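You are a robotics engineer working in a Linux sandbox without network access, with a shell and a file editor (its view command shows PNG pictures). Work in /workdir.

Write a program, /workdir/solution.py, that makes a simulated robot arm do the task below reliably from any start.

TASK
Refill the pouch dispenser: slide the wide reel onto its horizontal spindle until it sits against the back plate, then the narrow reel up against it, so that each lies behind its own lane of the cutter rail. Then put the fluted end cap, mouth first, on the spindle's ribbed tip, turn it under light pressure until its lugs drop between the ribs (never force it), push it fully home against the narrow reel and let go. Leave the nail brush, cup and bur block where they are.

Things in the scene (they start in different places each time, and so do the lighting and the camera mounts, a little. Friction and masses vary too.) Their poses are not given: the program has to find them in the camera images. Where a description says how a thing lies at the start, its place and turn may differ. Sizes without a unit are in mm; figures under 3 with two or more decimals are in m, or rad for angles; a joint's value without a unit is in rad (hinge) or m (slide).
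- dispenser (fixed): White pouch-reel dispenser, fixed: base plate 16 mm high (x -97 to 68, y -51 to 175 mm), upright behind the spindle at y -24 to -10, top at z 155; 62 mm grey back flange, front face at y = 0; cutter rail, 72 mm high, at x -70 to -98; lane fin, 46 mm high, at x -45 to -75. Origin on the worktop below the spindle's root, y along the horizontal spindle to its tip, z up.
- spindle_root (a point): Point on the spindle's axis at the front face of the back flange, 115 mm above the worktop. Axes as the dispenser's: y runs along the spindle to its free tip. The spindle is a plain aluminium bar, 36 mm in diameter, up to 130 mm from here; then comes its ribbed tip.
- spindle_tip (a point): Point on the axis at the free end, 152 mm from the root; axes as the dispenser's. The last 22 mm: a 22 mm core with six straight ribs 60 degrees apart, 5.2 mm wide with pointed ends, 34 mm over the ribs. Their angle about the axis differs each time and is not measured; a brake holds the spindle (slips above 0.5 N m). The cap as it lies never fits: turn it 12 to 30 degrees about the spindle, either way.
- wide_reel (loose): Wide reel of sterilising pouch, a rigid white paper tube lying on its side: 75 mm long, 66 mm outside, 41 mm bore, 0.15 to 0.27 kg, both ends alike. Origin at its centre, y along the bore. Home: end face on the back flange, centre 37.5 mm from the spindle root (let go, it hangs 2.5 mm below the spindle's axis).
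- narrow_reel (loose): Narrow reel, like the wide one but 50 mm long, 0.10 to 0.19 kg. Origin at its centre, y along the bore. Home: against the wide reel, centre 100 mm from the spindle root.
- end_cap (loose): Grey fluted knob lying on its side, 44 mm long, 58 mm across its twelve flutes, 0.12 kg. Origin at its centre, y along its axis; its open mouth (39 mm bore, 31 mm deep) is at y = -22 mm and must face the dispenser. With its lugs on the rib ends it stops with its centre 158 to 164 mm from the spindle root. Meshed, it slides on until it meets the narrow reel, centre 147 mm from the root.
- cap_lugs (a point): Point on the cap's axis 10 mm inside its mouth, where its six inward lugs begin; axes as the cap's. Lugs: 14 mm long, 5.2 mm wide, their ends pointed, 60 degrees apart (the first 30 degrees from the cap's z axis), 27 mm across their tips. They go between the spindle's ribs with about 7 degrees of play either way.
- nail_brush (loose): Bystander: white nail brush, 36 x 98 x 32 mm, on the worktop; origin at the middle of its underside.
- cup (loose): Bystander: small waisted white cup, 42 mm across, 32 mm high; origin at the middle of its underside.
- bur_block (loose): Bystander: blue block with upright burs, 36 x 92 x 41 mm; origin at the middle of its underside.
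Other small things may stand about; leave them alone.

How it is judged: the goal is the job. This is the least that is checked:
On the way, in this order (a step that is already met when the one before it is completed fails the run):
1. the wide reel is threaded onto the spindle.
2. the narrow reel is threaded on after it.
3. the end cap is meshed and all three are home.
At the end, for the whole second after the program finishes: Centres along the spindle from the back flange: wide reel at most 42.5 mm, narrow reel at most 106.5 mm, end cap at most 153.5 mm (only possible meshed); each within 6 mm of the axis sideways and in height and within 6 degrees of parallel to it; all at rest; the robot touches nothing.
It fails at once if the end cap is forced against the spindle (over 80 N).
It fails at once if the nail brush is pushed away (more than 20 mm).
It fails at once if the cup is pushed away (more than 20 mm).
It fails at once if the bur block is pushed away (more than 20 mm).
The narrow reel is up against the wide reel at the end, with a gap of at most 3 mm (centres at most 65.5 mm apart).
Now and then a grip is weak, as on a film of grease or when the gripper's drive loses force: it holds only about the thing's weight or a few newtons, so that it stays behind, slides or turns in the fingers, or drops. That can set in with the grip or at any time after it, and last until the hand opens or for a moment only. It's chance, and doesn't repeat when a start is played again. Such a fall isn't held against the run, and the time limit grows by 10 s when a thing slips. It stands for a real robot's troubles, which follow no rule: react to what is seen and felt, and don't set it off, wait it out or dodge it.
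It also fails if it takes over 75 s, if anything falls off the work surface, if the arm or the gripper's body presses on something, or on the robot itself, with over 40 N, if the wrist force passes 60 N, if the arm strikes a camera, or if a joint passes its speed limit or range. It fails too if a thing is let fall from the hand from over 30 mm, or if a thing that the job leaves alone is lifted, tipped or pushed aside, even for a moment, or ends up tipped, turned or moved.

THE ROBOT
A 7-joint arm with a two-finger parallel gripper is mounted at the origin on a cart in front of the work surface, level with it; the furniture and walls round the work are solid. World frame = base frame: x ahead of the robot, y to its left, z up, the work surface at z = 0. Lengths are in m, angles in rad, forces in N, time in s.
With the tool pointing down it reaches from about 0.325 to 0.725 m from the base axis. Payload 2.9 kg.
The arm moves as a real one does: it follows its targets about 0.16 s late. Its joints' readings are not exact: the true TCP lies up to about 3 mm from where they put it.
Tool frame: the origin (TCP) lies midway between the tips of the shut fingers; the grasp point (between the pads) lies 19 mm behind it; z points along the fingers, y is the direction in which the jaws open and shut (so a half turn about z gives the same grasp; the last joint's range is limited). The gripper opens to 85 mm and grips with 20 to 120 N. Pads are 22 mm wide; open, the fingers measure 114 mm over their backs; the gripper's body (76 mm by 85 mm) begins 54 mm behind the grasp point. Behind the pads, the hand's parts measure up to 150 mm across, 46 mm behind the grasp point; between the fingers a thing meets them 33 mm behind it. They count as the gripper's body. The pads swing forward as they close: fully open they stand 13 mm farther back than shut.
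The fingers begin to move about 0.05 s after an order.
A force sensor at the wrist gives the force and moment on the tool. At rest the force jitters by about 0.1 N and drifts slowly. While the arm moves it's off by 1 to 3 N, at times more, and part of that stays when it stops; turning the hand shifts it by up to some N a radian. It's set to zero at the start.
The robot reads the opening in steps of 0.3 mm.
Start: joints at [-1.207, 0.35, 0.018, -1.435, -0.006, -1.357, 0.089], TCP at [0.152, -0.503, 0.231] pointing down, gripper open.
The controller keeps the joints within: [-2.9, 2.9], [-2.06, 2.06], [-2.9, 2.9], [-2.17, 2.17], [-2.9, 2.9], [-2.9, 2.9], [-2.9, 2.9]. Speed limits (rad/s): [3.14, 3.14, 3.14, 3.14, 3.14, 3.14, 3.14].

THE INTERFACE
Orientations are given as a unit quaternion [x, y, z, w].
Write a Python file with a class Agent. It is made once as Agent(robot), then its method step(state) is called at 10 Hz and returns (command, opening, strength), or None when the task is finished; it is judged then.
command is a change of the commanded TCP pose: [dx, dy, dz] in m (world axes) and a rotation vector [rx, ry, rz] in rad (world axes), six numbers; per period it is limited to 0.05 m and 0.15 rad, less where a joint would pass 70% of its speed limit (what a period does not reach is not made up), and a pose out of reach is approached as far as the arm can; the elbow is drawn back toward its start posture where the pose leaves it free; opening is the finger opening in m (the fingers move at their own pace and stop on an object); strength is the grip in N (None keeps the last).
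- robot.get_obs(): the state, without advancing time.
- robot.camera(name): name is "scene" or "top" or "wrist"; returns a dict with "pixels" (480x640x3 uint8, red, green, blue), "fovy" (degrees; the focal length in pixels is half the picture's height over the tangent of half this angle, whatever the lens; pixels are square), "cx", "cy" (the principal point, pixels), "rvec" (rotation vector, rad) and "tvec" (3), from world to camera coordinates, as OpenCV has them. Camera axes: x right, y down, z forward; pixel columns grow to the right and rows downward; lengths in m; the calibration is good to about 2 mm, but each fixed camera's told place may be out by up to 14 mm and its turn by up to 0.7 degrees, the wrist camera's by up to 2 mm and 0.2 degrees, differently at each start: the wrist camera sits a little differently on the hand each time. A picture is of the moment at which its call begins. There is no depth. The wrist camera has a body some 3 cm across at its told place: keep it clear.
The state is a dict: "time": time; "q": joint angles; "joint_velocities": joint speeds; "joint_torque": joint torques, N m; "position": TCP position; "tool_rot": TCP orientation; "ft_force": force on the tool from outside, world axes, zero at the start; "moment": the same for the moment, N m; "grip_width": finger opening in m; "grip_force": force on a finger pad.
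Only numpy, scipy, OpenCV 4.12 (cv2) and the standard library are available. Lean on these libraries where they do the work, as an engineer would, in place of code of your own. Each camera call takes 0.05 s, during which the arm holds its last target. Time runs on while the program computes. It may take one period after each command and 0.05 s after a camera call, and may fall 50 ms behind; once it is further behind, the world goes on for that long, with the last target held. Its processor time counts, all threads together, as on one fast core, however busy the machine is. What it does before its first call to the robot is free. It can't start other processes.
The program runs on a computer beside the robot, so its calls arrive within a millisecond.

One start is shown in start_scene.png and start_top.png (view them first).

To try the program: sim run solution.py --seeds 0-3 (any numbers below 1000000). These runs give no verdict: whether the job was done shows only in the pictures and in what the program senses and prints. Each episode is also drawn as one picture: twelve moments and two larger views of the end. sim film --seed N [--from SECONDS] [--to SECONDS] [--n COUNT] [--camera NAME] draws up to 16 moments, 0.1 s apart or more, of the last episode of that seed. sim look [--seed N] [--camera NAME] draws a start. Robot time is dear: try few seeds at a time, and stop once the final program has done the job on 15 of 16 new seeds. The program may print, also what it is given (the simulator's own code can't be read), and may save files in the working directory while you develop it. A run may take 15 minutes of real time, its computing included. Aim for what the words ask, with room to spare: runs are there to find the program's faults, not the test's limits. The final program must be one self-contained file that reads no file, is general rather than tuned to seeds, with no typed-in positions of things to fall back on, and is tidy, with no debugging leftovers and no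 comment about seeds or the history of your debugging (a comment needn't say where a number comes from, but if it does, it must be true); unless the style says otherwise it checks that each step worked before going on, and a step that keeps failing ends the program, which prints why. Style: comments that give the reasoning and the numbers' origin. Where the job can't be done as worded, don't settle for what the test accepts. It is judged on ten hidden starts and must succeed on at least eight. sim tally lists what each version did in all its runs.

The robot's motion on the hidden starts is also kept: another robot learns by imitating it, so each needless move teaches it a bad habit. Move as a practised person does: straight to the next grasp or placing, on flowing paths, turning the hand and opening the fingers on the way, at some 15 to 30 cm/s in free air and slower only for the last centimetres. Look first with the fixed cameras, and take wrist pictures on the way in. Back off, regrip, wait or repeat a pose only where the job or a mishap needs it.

```bash
cd /workdir; ls -la; sim --help; nproc; python3 -V
```

View /workdir/start_scene.png

View /workdir/start_top.png

```text
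total 972
drwxr-xr-x  3 agent agent   4096 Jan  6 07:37 .
drwxr-xr-x 23 root  root    4096 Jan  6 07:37 ..
drwxr-xr-x  2 agent agent   4096 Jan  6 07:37 pics
-rw-r--r--  1 agent agent 516343 Jan  1  1970 start_scene.png
-rw-r--r--  1 agent agent 462840 Jan  1  1970 start_top.png
usage: sim [-h] {run,look,film,tally} ...

positional arguments:
  {run,look,film,tally}

options:
  -h, --help            show this help message and exit
4
Python 3.13.15
```

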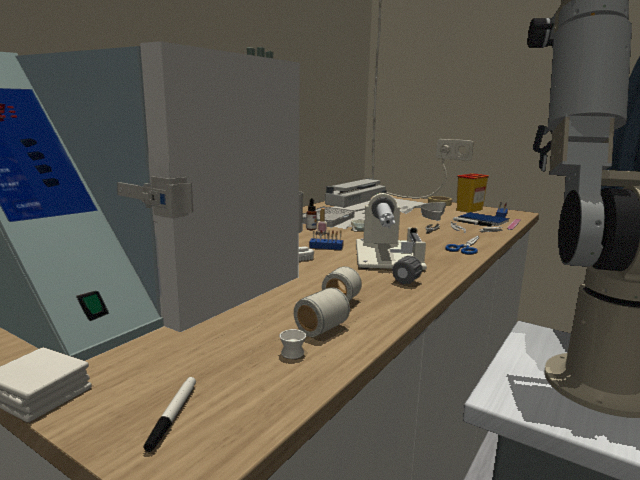

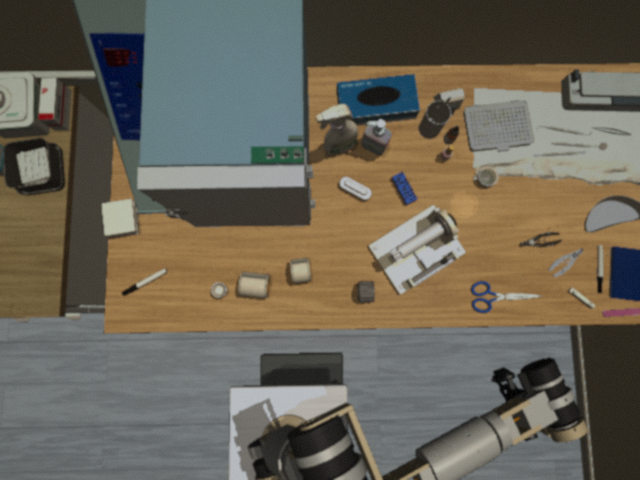

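```bash
cd /workdir; for c in run look film tally; do sim $c -h; done; ls pics; python3 -c "import scipy,cv2,numpy;print(scipy.__version__,cv2.__version__,numpy.__version__)"; pip list 2>/dev/null; for s in 1 2 3 ; do sim look --seed $s --camera top; done; sim look --seed 1 --camera wrist; ls pics
```

```text
usage: sim run [-h] [--seeds SEEDS] [--film] program

positional arguments:
  program

options:
  -h, --help     show this help message and exit
  --seeds SEEDS
  --film
usage: sim look [-h] [--seed SEED] [--camera CAMERA]

options:
  -h, --help       show this help message and exit
  --seed SEED
  --camera CAMERA
usage: sim film [-h] [--seed SEED] [--from START] [--to STOP] [--n N]
                [--camera CAMERA]

options:
  -h, --help       show this help message and exit
  --seed SEED
  --from START
  --to STOP
  --n N
  --camera CAMERA
usage: sim tally [-h] [program]

positional arguments:
  program

options:
  -h, --help  show this help message and exit
1.16.1 4.12.0 2.3.5
picture: /workdir/pics/look_1.png
picture: /workdir/pics/look_2.png
picture: /workdir/pics/look_3.png
picture: /workdir/pics/look_4.png
look_1.png
look_2.png
look_3.png
look_4.png
```

```bash
cd /workdir; mkdir -p data; cat > probe.py <<'E'
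import pickle,time,glob,numpy as np
class Agent:
    def __init__(s,robot): s.r=robot
    def step(s,st):
        d={n:s.r.camera(n) for n in("scene","top","wrist")}
        d['st']=st
        k=round(float(np.sum(d['top']['tvec']))*1e6)
        pickle.dump(d,open(f"/workdir/data/start_{time.time():.2f}_{k}.pkl","wb"))
        np.set_printoptions(precision=4,suppress=True)
        print(k,st)
        for n in("scene","top","wrist"): print(n,{k:v for k,v in d[n].items() if k!='pixels'})
        return None
E
time sim run probe.py --seeds 0-1; ls data pics
```

View /workdir/pics/look_1.png

View /workdir/pics/look_4.png

```text
seed 0: ran (1.45 s)
  peaks (forces smoothed over 0.04 s; joint_speed as a share of its limit): {'wrist_N': 0.01, 'joint_speed': 0.0}
  printed:
    1807722 {'time': 0.0, 'q': array([-1.21  ,  0.3498,  0.0223, -1.4413, -0.0062, -1.3567,  0.0905]), 'joint_velocities': array([-0.0008, -0.0013, -0.0007, -0.0002, -0.0002,  0.0016,  0.0004]), 'joint_torque': array([ -0.0153, -35.0202,  -1.4951,  12.3239,  -2.0887,  -0.0077,
             0.015 ]), 'position': array([ 0.1513, -0.5005,  0.2285]), 'tool_rot': array([ 0.8026, -0.5965, -0.0022, -0.0023]), 'ft_force': array([0., 0., 0.]), 'moment': array([-0.0035, -0.0023, -0.0052]), 'grip_force': 0.0, 'grip_width': 0.085536}
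    scene {'fovy': 53.81364255396587, 'cx': 325.3158331619833, 'cy': 241.53728822561197, 'rvec': array([ 0.6002, -2.1606,  1.6487]), 'tvec': array([0.3815, 0.1747, 0.6813])}
    top {'fovy': 51.750114798699975, 'cx': 328.7765412954783, 'cy': 234.8919322443897, 'rvec': array([ 2.1359, -2.1422,  0.173 ]), 'tvec': array([-0.088 ,  0.5762,  1.3195])}
    wrist {'fovy': 50.464927706231975, 'cx': 318.2431457592874, 'cy': 238.85979705309177, 'rvec': array([-0.451 ,  3.0419,  0.4145]), 'tvec': array([-0.0217,  0.4683,  0.515 ])}
seed 1: ran (1.45 s)
  peaks (forces smoothed over 0.04 s; joint_speed as a share of its limit): {'wrist_N': 0.01, 'joint_speed': 0.0}
  printed:
    1771740 {'time': 0.0, 'q': array([-1.21  ,  0.3498,  0.0222, -1.4413, -0.0061, -1.3566,  0.0904]), 'joint_velocities': array([-0.0007, -0.0009,  0.001 ,  0.0005, -0.0001,  0.001 ,  0.0006]), 'joint_torque': array([ -0.0131, -35.004 ,  -1.4872,  12.3433,  -2.0742,  -0.0015,
             0.0147]), 'position': array([ 0.1513, -0.5005,  0.2285]), 'tool_rot': array([ 0.8026, -0.5965, -0.0022, -0.0023]), 'ft_force': array([0., 0., 0.]), 'moment': array([ 0.0052, -0.0118,  0.0035]), 'grip_force': 0.0, 'grip_width': 0.085536}
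    scene {'fovy': 53.81364255396587, 'cx': 325.3158331619833, 'cy': 241.53728822561197, 'rvec': array([ 0.6565, -2.1411,  1.6366]), 'tvec': array([0.4275, 0.1761, 0.6731])}
    top {'fovy': 51.750114798699975, 'cx': 328.7765412954783, 'cy': 234.8919322443897, 'rvec': array([ 2.1306, -2.1714,  0.1464]), 'tvec': array([-0.0864,  0.5346,  1.3236])}
    wrist {'fovy': 50.464927706231975, 'cx': 318.2431457592874, 'cy': 238.85979705309177, 'rvec': array([-0.451 ,  3.0419,  0.4145]), 'tvec': array([-0.0217,  0.4683,  0.515 ])}
2 run
data:
start_1799221102.47_1771740.pkl
start_1799221103.18_1807722.pkl

pics:
look_1.png
look_2.png
look_3.png
look_4.png

real	0m5.645s
user	0m0.033s
sys	0m0.007s
```

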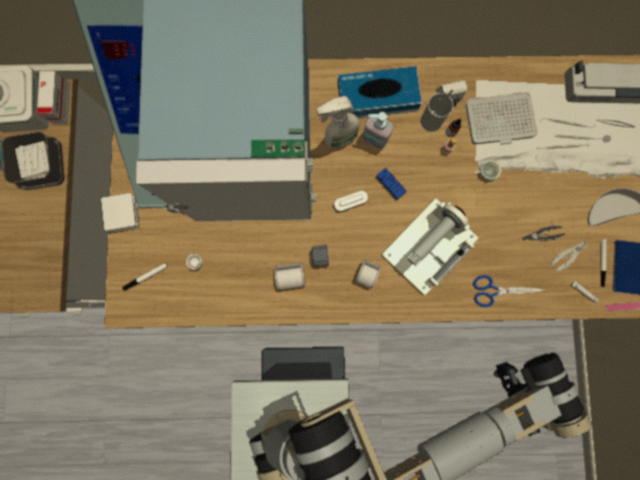

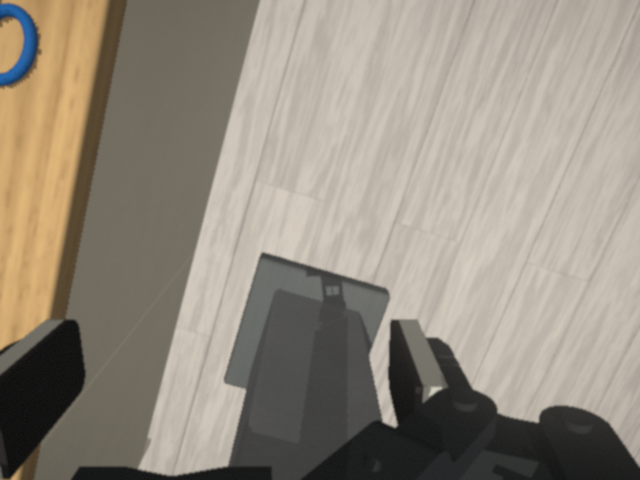

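```bash
cd /workdir; sim run probe.py --seeds 2-15 >/dev/null; rm -f pics/look*; cat > ld.py <<'E'
import pickle,glob,numpy as np,cv2
np.set_printoptions(precision=4,suppress=True,linewidth=160)
def starts(): return [pickle.load(open(f,'rb')) for f in sorted(glob.glob('/workdir/data/start_*'))]
def save(n,im): cv2.imwrite('/workdir/pics/'+n+'.png',np.ascontiguousarray(im[...,::-1]) if im.ndim==3 else im)
def grid(ims,c):
    ims=list(ims)
    while len(ims)%c: ims.append(np.zeros_like(ims[0]))
    return np.vstack([np.hstack(ims[i:i+c]) for i in range(0,len(ims),c)])
E
python3 - <<'E'
from ld import *
from scipy.spatial.transform import Rotation as R
S=starts()
save('tops',grid([cv2.resize(d['top']['pixels'][140:340,160:520],None,fx=1.4,fy=1.4,interpolation=cv2.INTER_CUBIC) for d in S],4))
save('scenes',grid([cv2.resize(d['scene']['pixels'][170:400,220:500],None,fx=1.8,fy=1.8,interpolation=cv2.INTER_CUBIC) for d in S],4))
for d in S[:5]:
  for n in('scene','top','wrist'):
    c=d[n];Rm=R.from_rotvec(c['rvec']).as_matrix();C=-Rm.T@c['tvec']
    if n=='wrist':
        T=R.from_quat(d['st']['tool_rot']).as_matrix();print('in tool',T.T@(C-d['st']['position']),'\n',T.T@Rm.T)
    else: print(n,C,Rm[2])
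E
```

View /workdir/pics/tops.png

View /workdir/pics/scenes.png

```text
scene [0.0089 0.7385 0.3484] [ 0.5475 -0.7953 -0.2601]
top [ 0.3487 -0.0947  1.3837] [ 0.1354 -0.0014 -0.9908]
in tool [ 0.0653  0.0214 -0.1429] 
 [[ 0.0017 -0.9652 -0.2614]
 [ 1.      0.0016  0.0006]
 [-0.0001 -0.2614  0.9652]]
scene [-0.0107  0.7178  0.3534] [ 0.5196 -0.8148 -0.257 ]
top [ 0.3588 -0.087   1.3945] [ 0.159  -0.002  -0.9873]
in tool [ 0.0653  0.0214 -0.1429] 
 [[ 0.0017 -0.9652 -0.2614]
 [ 1.      0.0016  0.0006]
 [-0.0001 -0.2614  0.9652]]
scene [-0.0058  0.7374  0.3589] [ 0.5421 -0.8028 -0.2483]
top [ 0.3563 -0.1059  1.4147] [ 0.1424 -0.0017 -0.9898]
in tool [ 0.0653  0.0214 -0.1429] 
 [[ 0.0017 -0.9652 -0.2614]
 [ 1.      0.0016  0.0006]
 [-0.0002 -0.2614  0.9652]]
scene [-0.0179  0.724   0.354 ] [ 0.5344 -0.8017 -0.2676]
top [ 0.342  -0.106   1.4215] [ 0.1587  0.0046 -0.9873]
in tool [ 0.0653  0.0214 -0.1429] 
 [[ 0.0016 -0.9652 -0.2615]
 [ 1.      0.0015  0.0005]
 [-0.0001 -0.2615  0.9652]]
scene [0.     0.7505 0.3513] [ 0.5563 -0.8    -0.2247]
top [ 0.3295 -0.0989  1.4091] [ 0.1681 -0.0051 -0.9858]
in tool [ 0.0653  0.0214 -0.1429] 
 [[ 0.0016 -0.9652 -0.2614]
 [ 1.      0.0015  0.0006]
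 [-0.0001 -0.2614  0.9652]]
```

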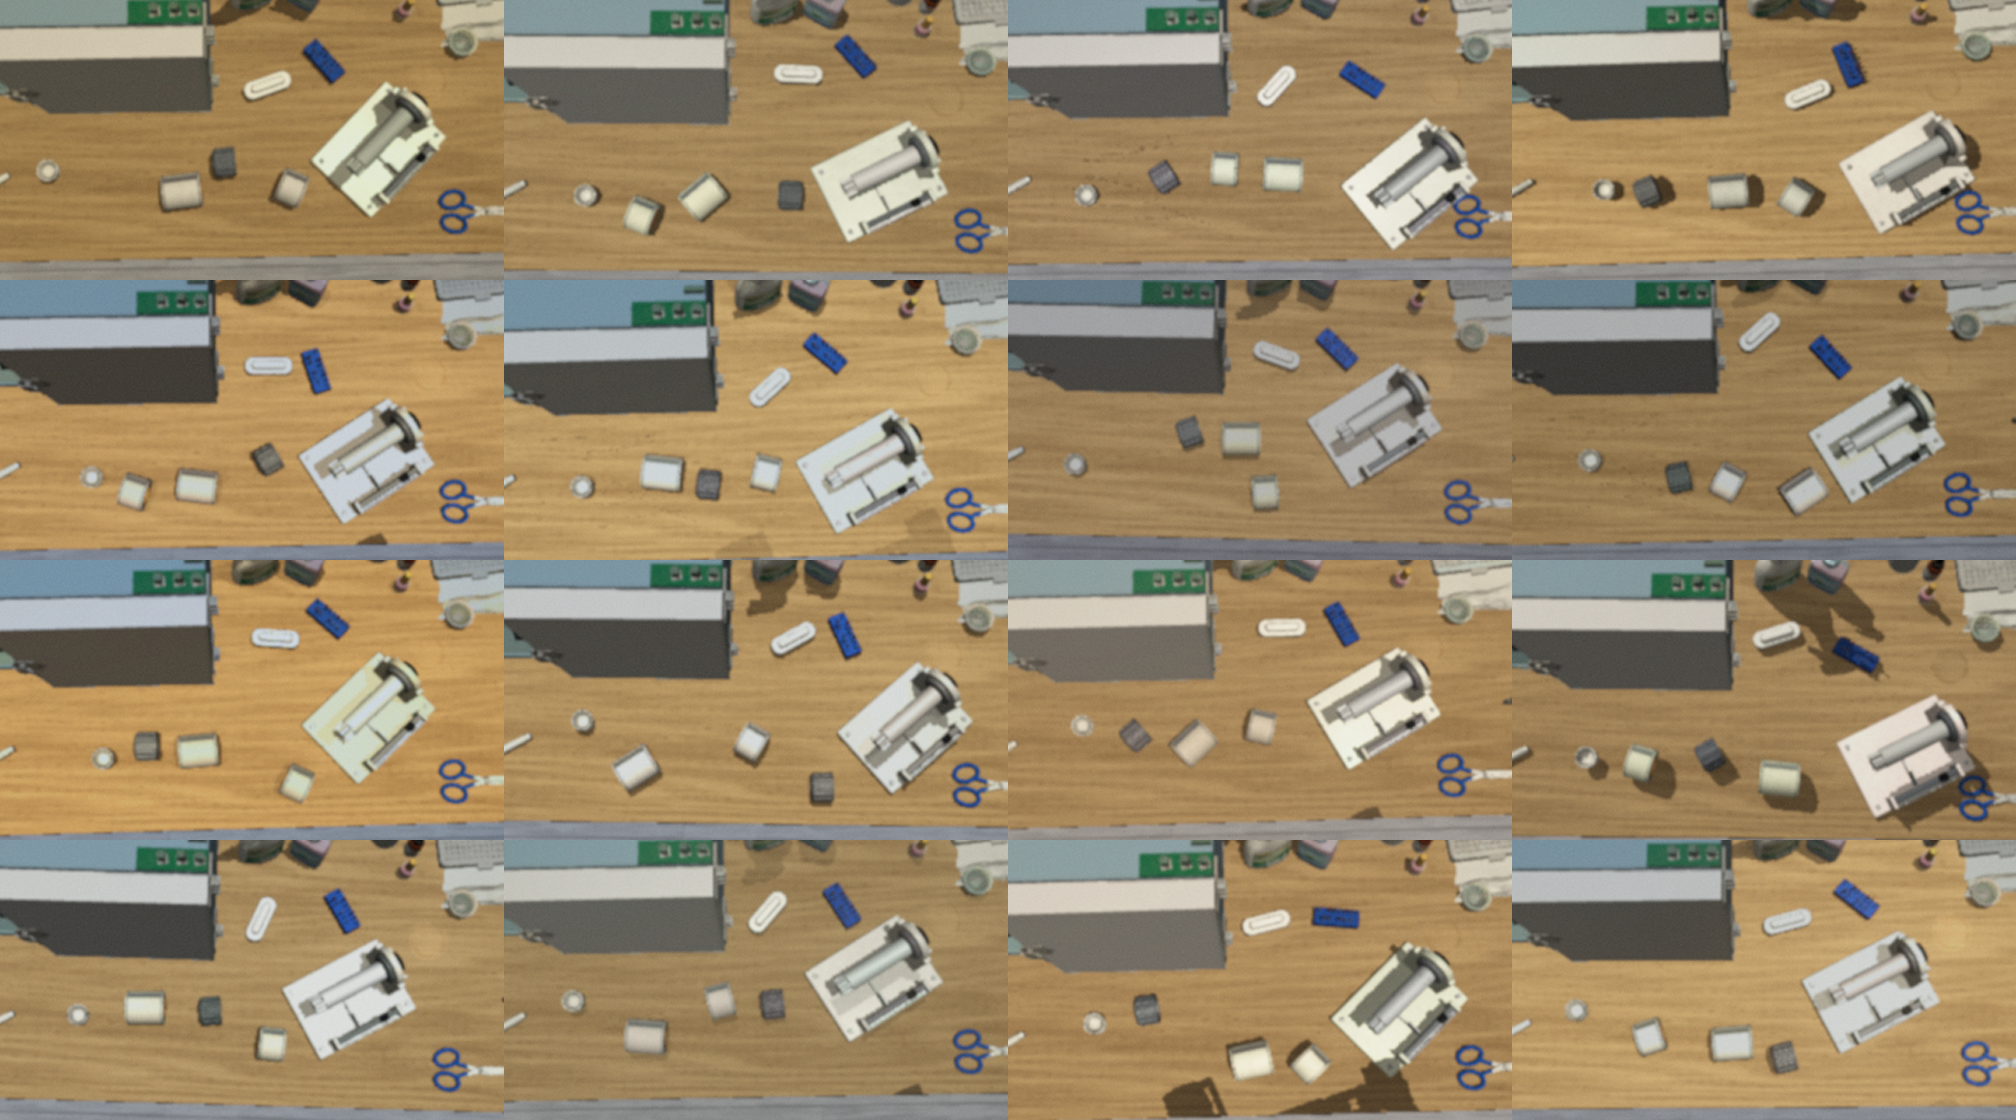

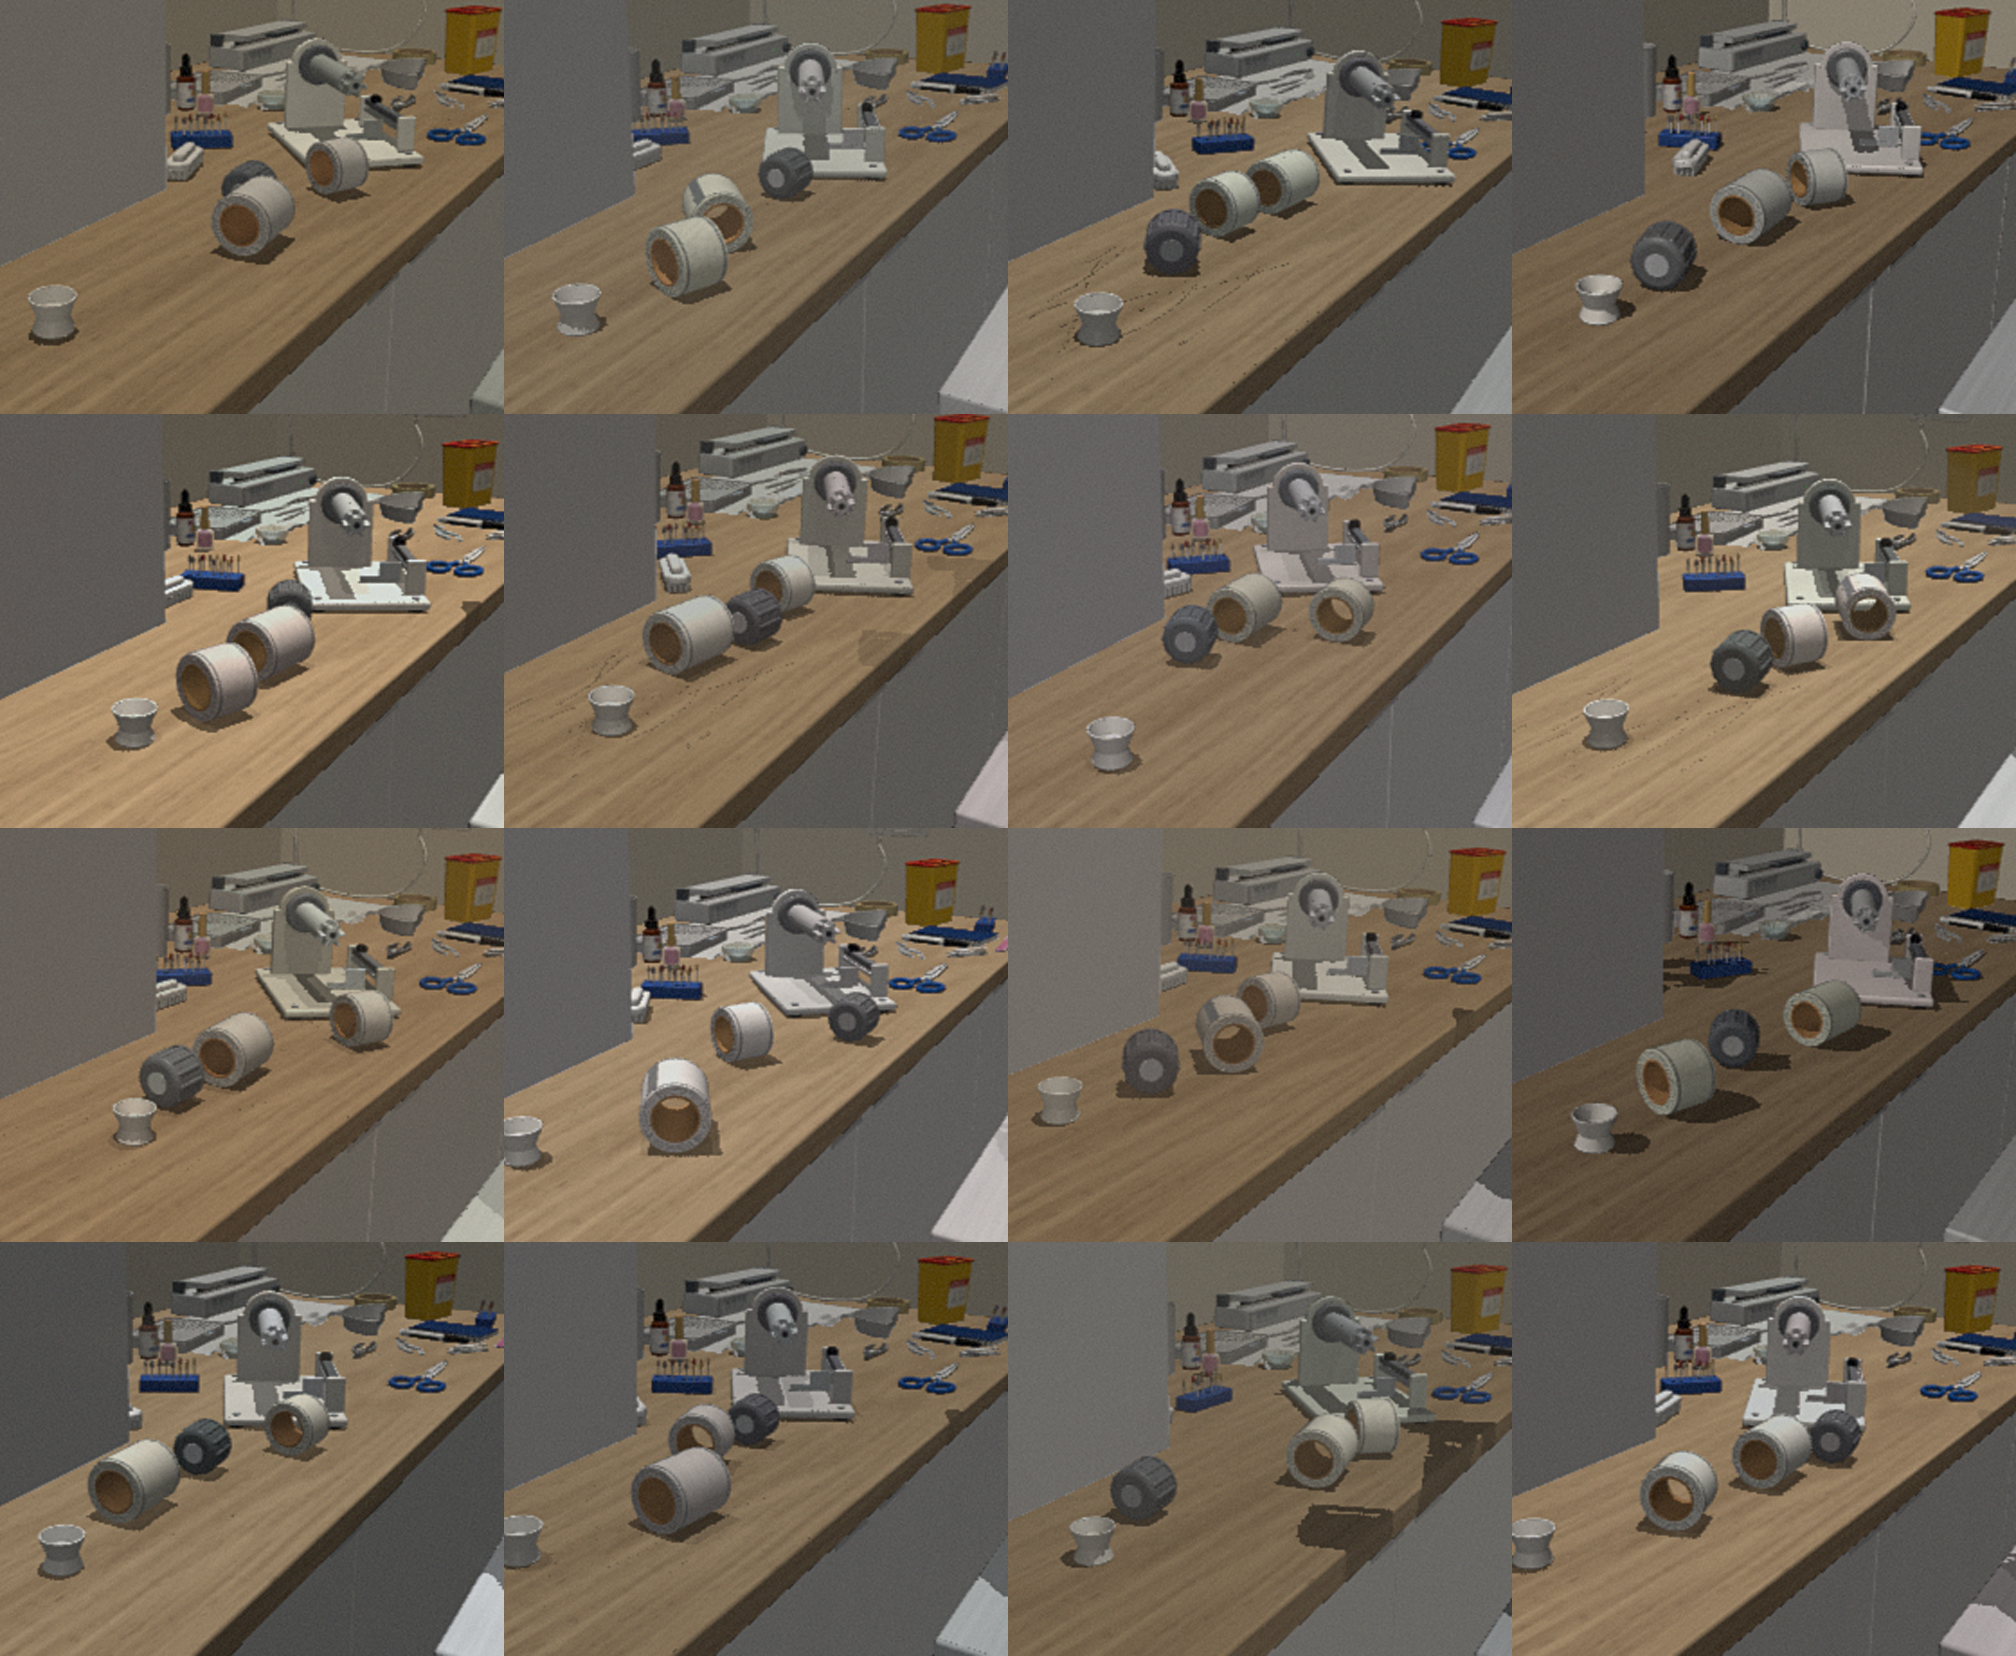

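```bash
cd /workdir; cat > t1.py <<'E'
from ld import *
from scipy.spatial.transform import Rotation as R
S=starts()
def plan(c,z,x0=.25,x1=.8,y0=-.55,y1=.55,res=.002):
    f=240/np.tan(np.radians(c['fovy'])/2);K=np.array([[f,0,c['cx']],[0,f,c['cy']],[0,0,1]])
    Rm=R.from_rotvec(c['rvec']).as_matrix()
    A=np.array([[0,-res,x1],[-res,0,y1],[0,0,z]])
    H=K@(Rm@A+np.outer(c['tvec'],[0,0,1]))
    return cv2.warpPerspective(c['pixels'],H,(int((y1-y0)/res),int((x1-x0)/res)),flags=cv2.INTER_CUBIC|cv2.WARP_INVERSE_MAP)
o=[]
for i in (0,3,10,11,14,6):
    p=plan(S[i]['top'],0.0); g=cv2.GaussianBlur(p.astype(np.float32),(0,0),.8)+4
    c=np.log(g[...,0]/g[...,2]); w=np.median(c[150:230,100:450]);print(w)
    o+=[p,np.repeat(np.clip((c-w+1.0)*200,0,255).astype(np.uint8)[...,None],3,2)]
save('a',grid(o,4))
save('b',grid([cv2.resize(S[i]['top']['pixels'][180:320,220:490],None,fx=4,fy=4,interpolation=cv2.INTER_CUBIC) for i in (0,4,10,11)],2))
E
python3 t1.py
```

View /workdir/pics/a.png

View /workdir/pics/b.png

```text
0.7121791
0.61733514
0.62546
0.5935037
0.63064414
0.5508634
```

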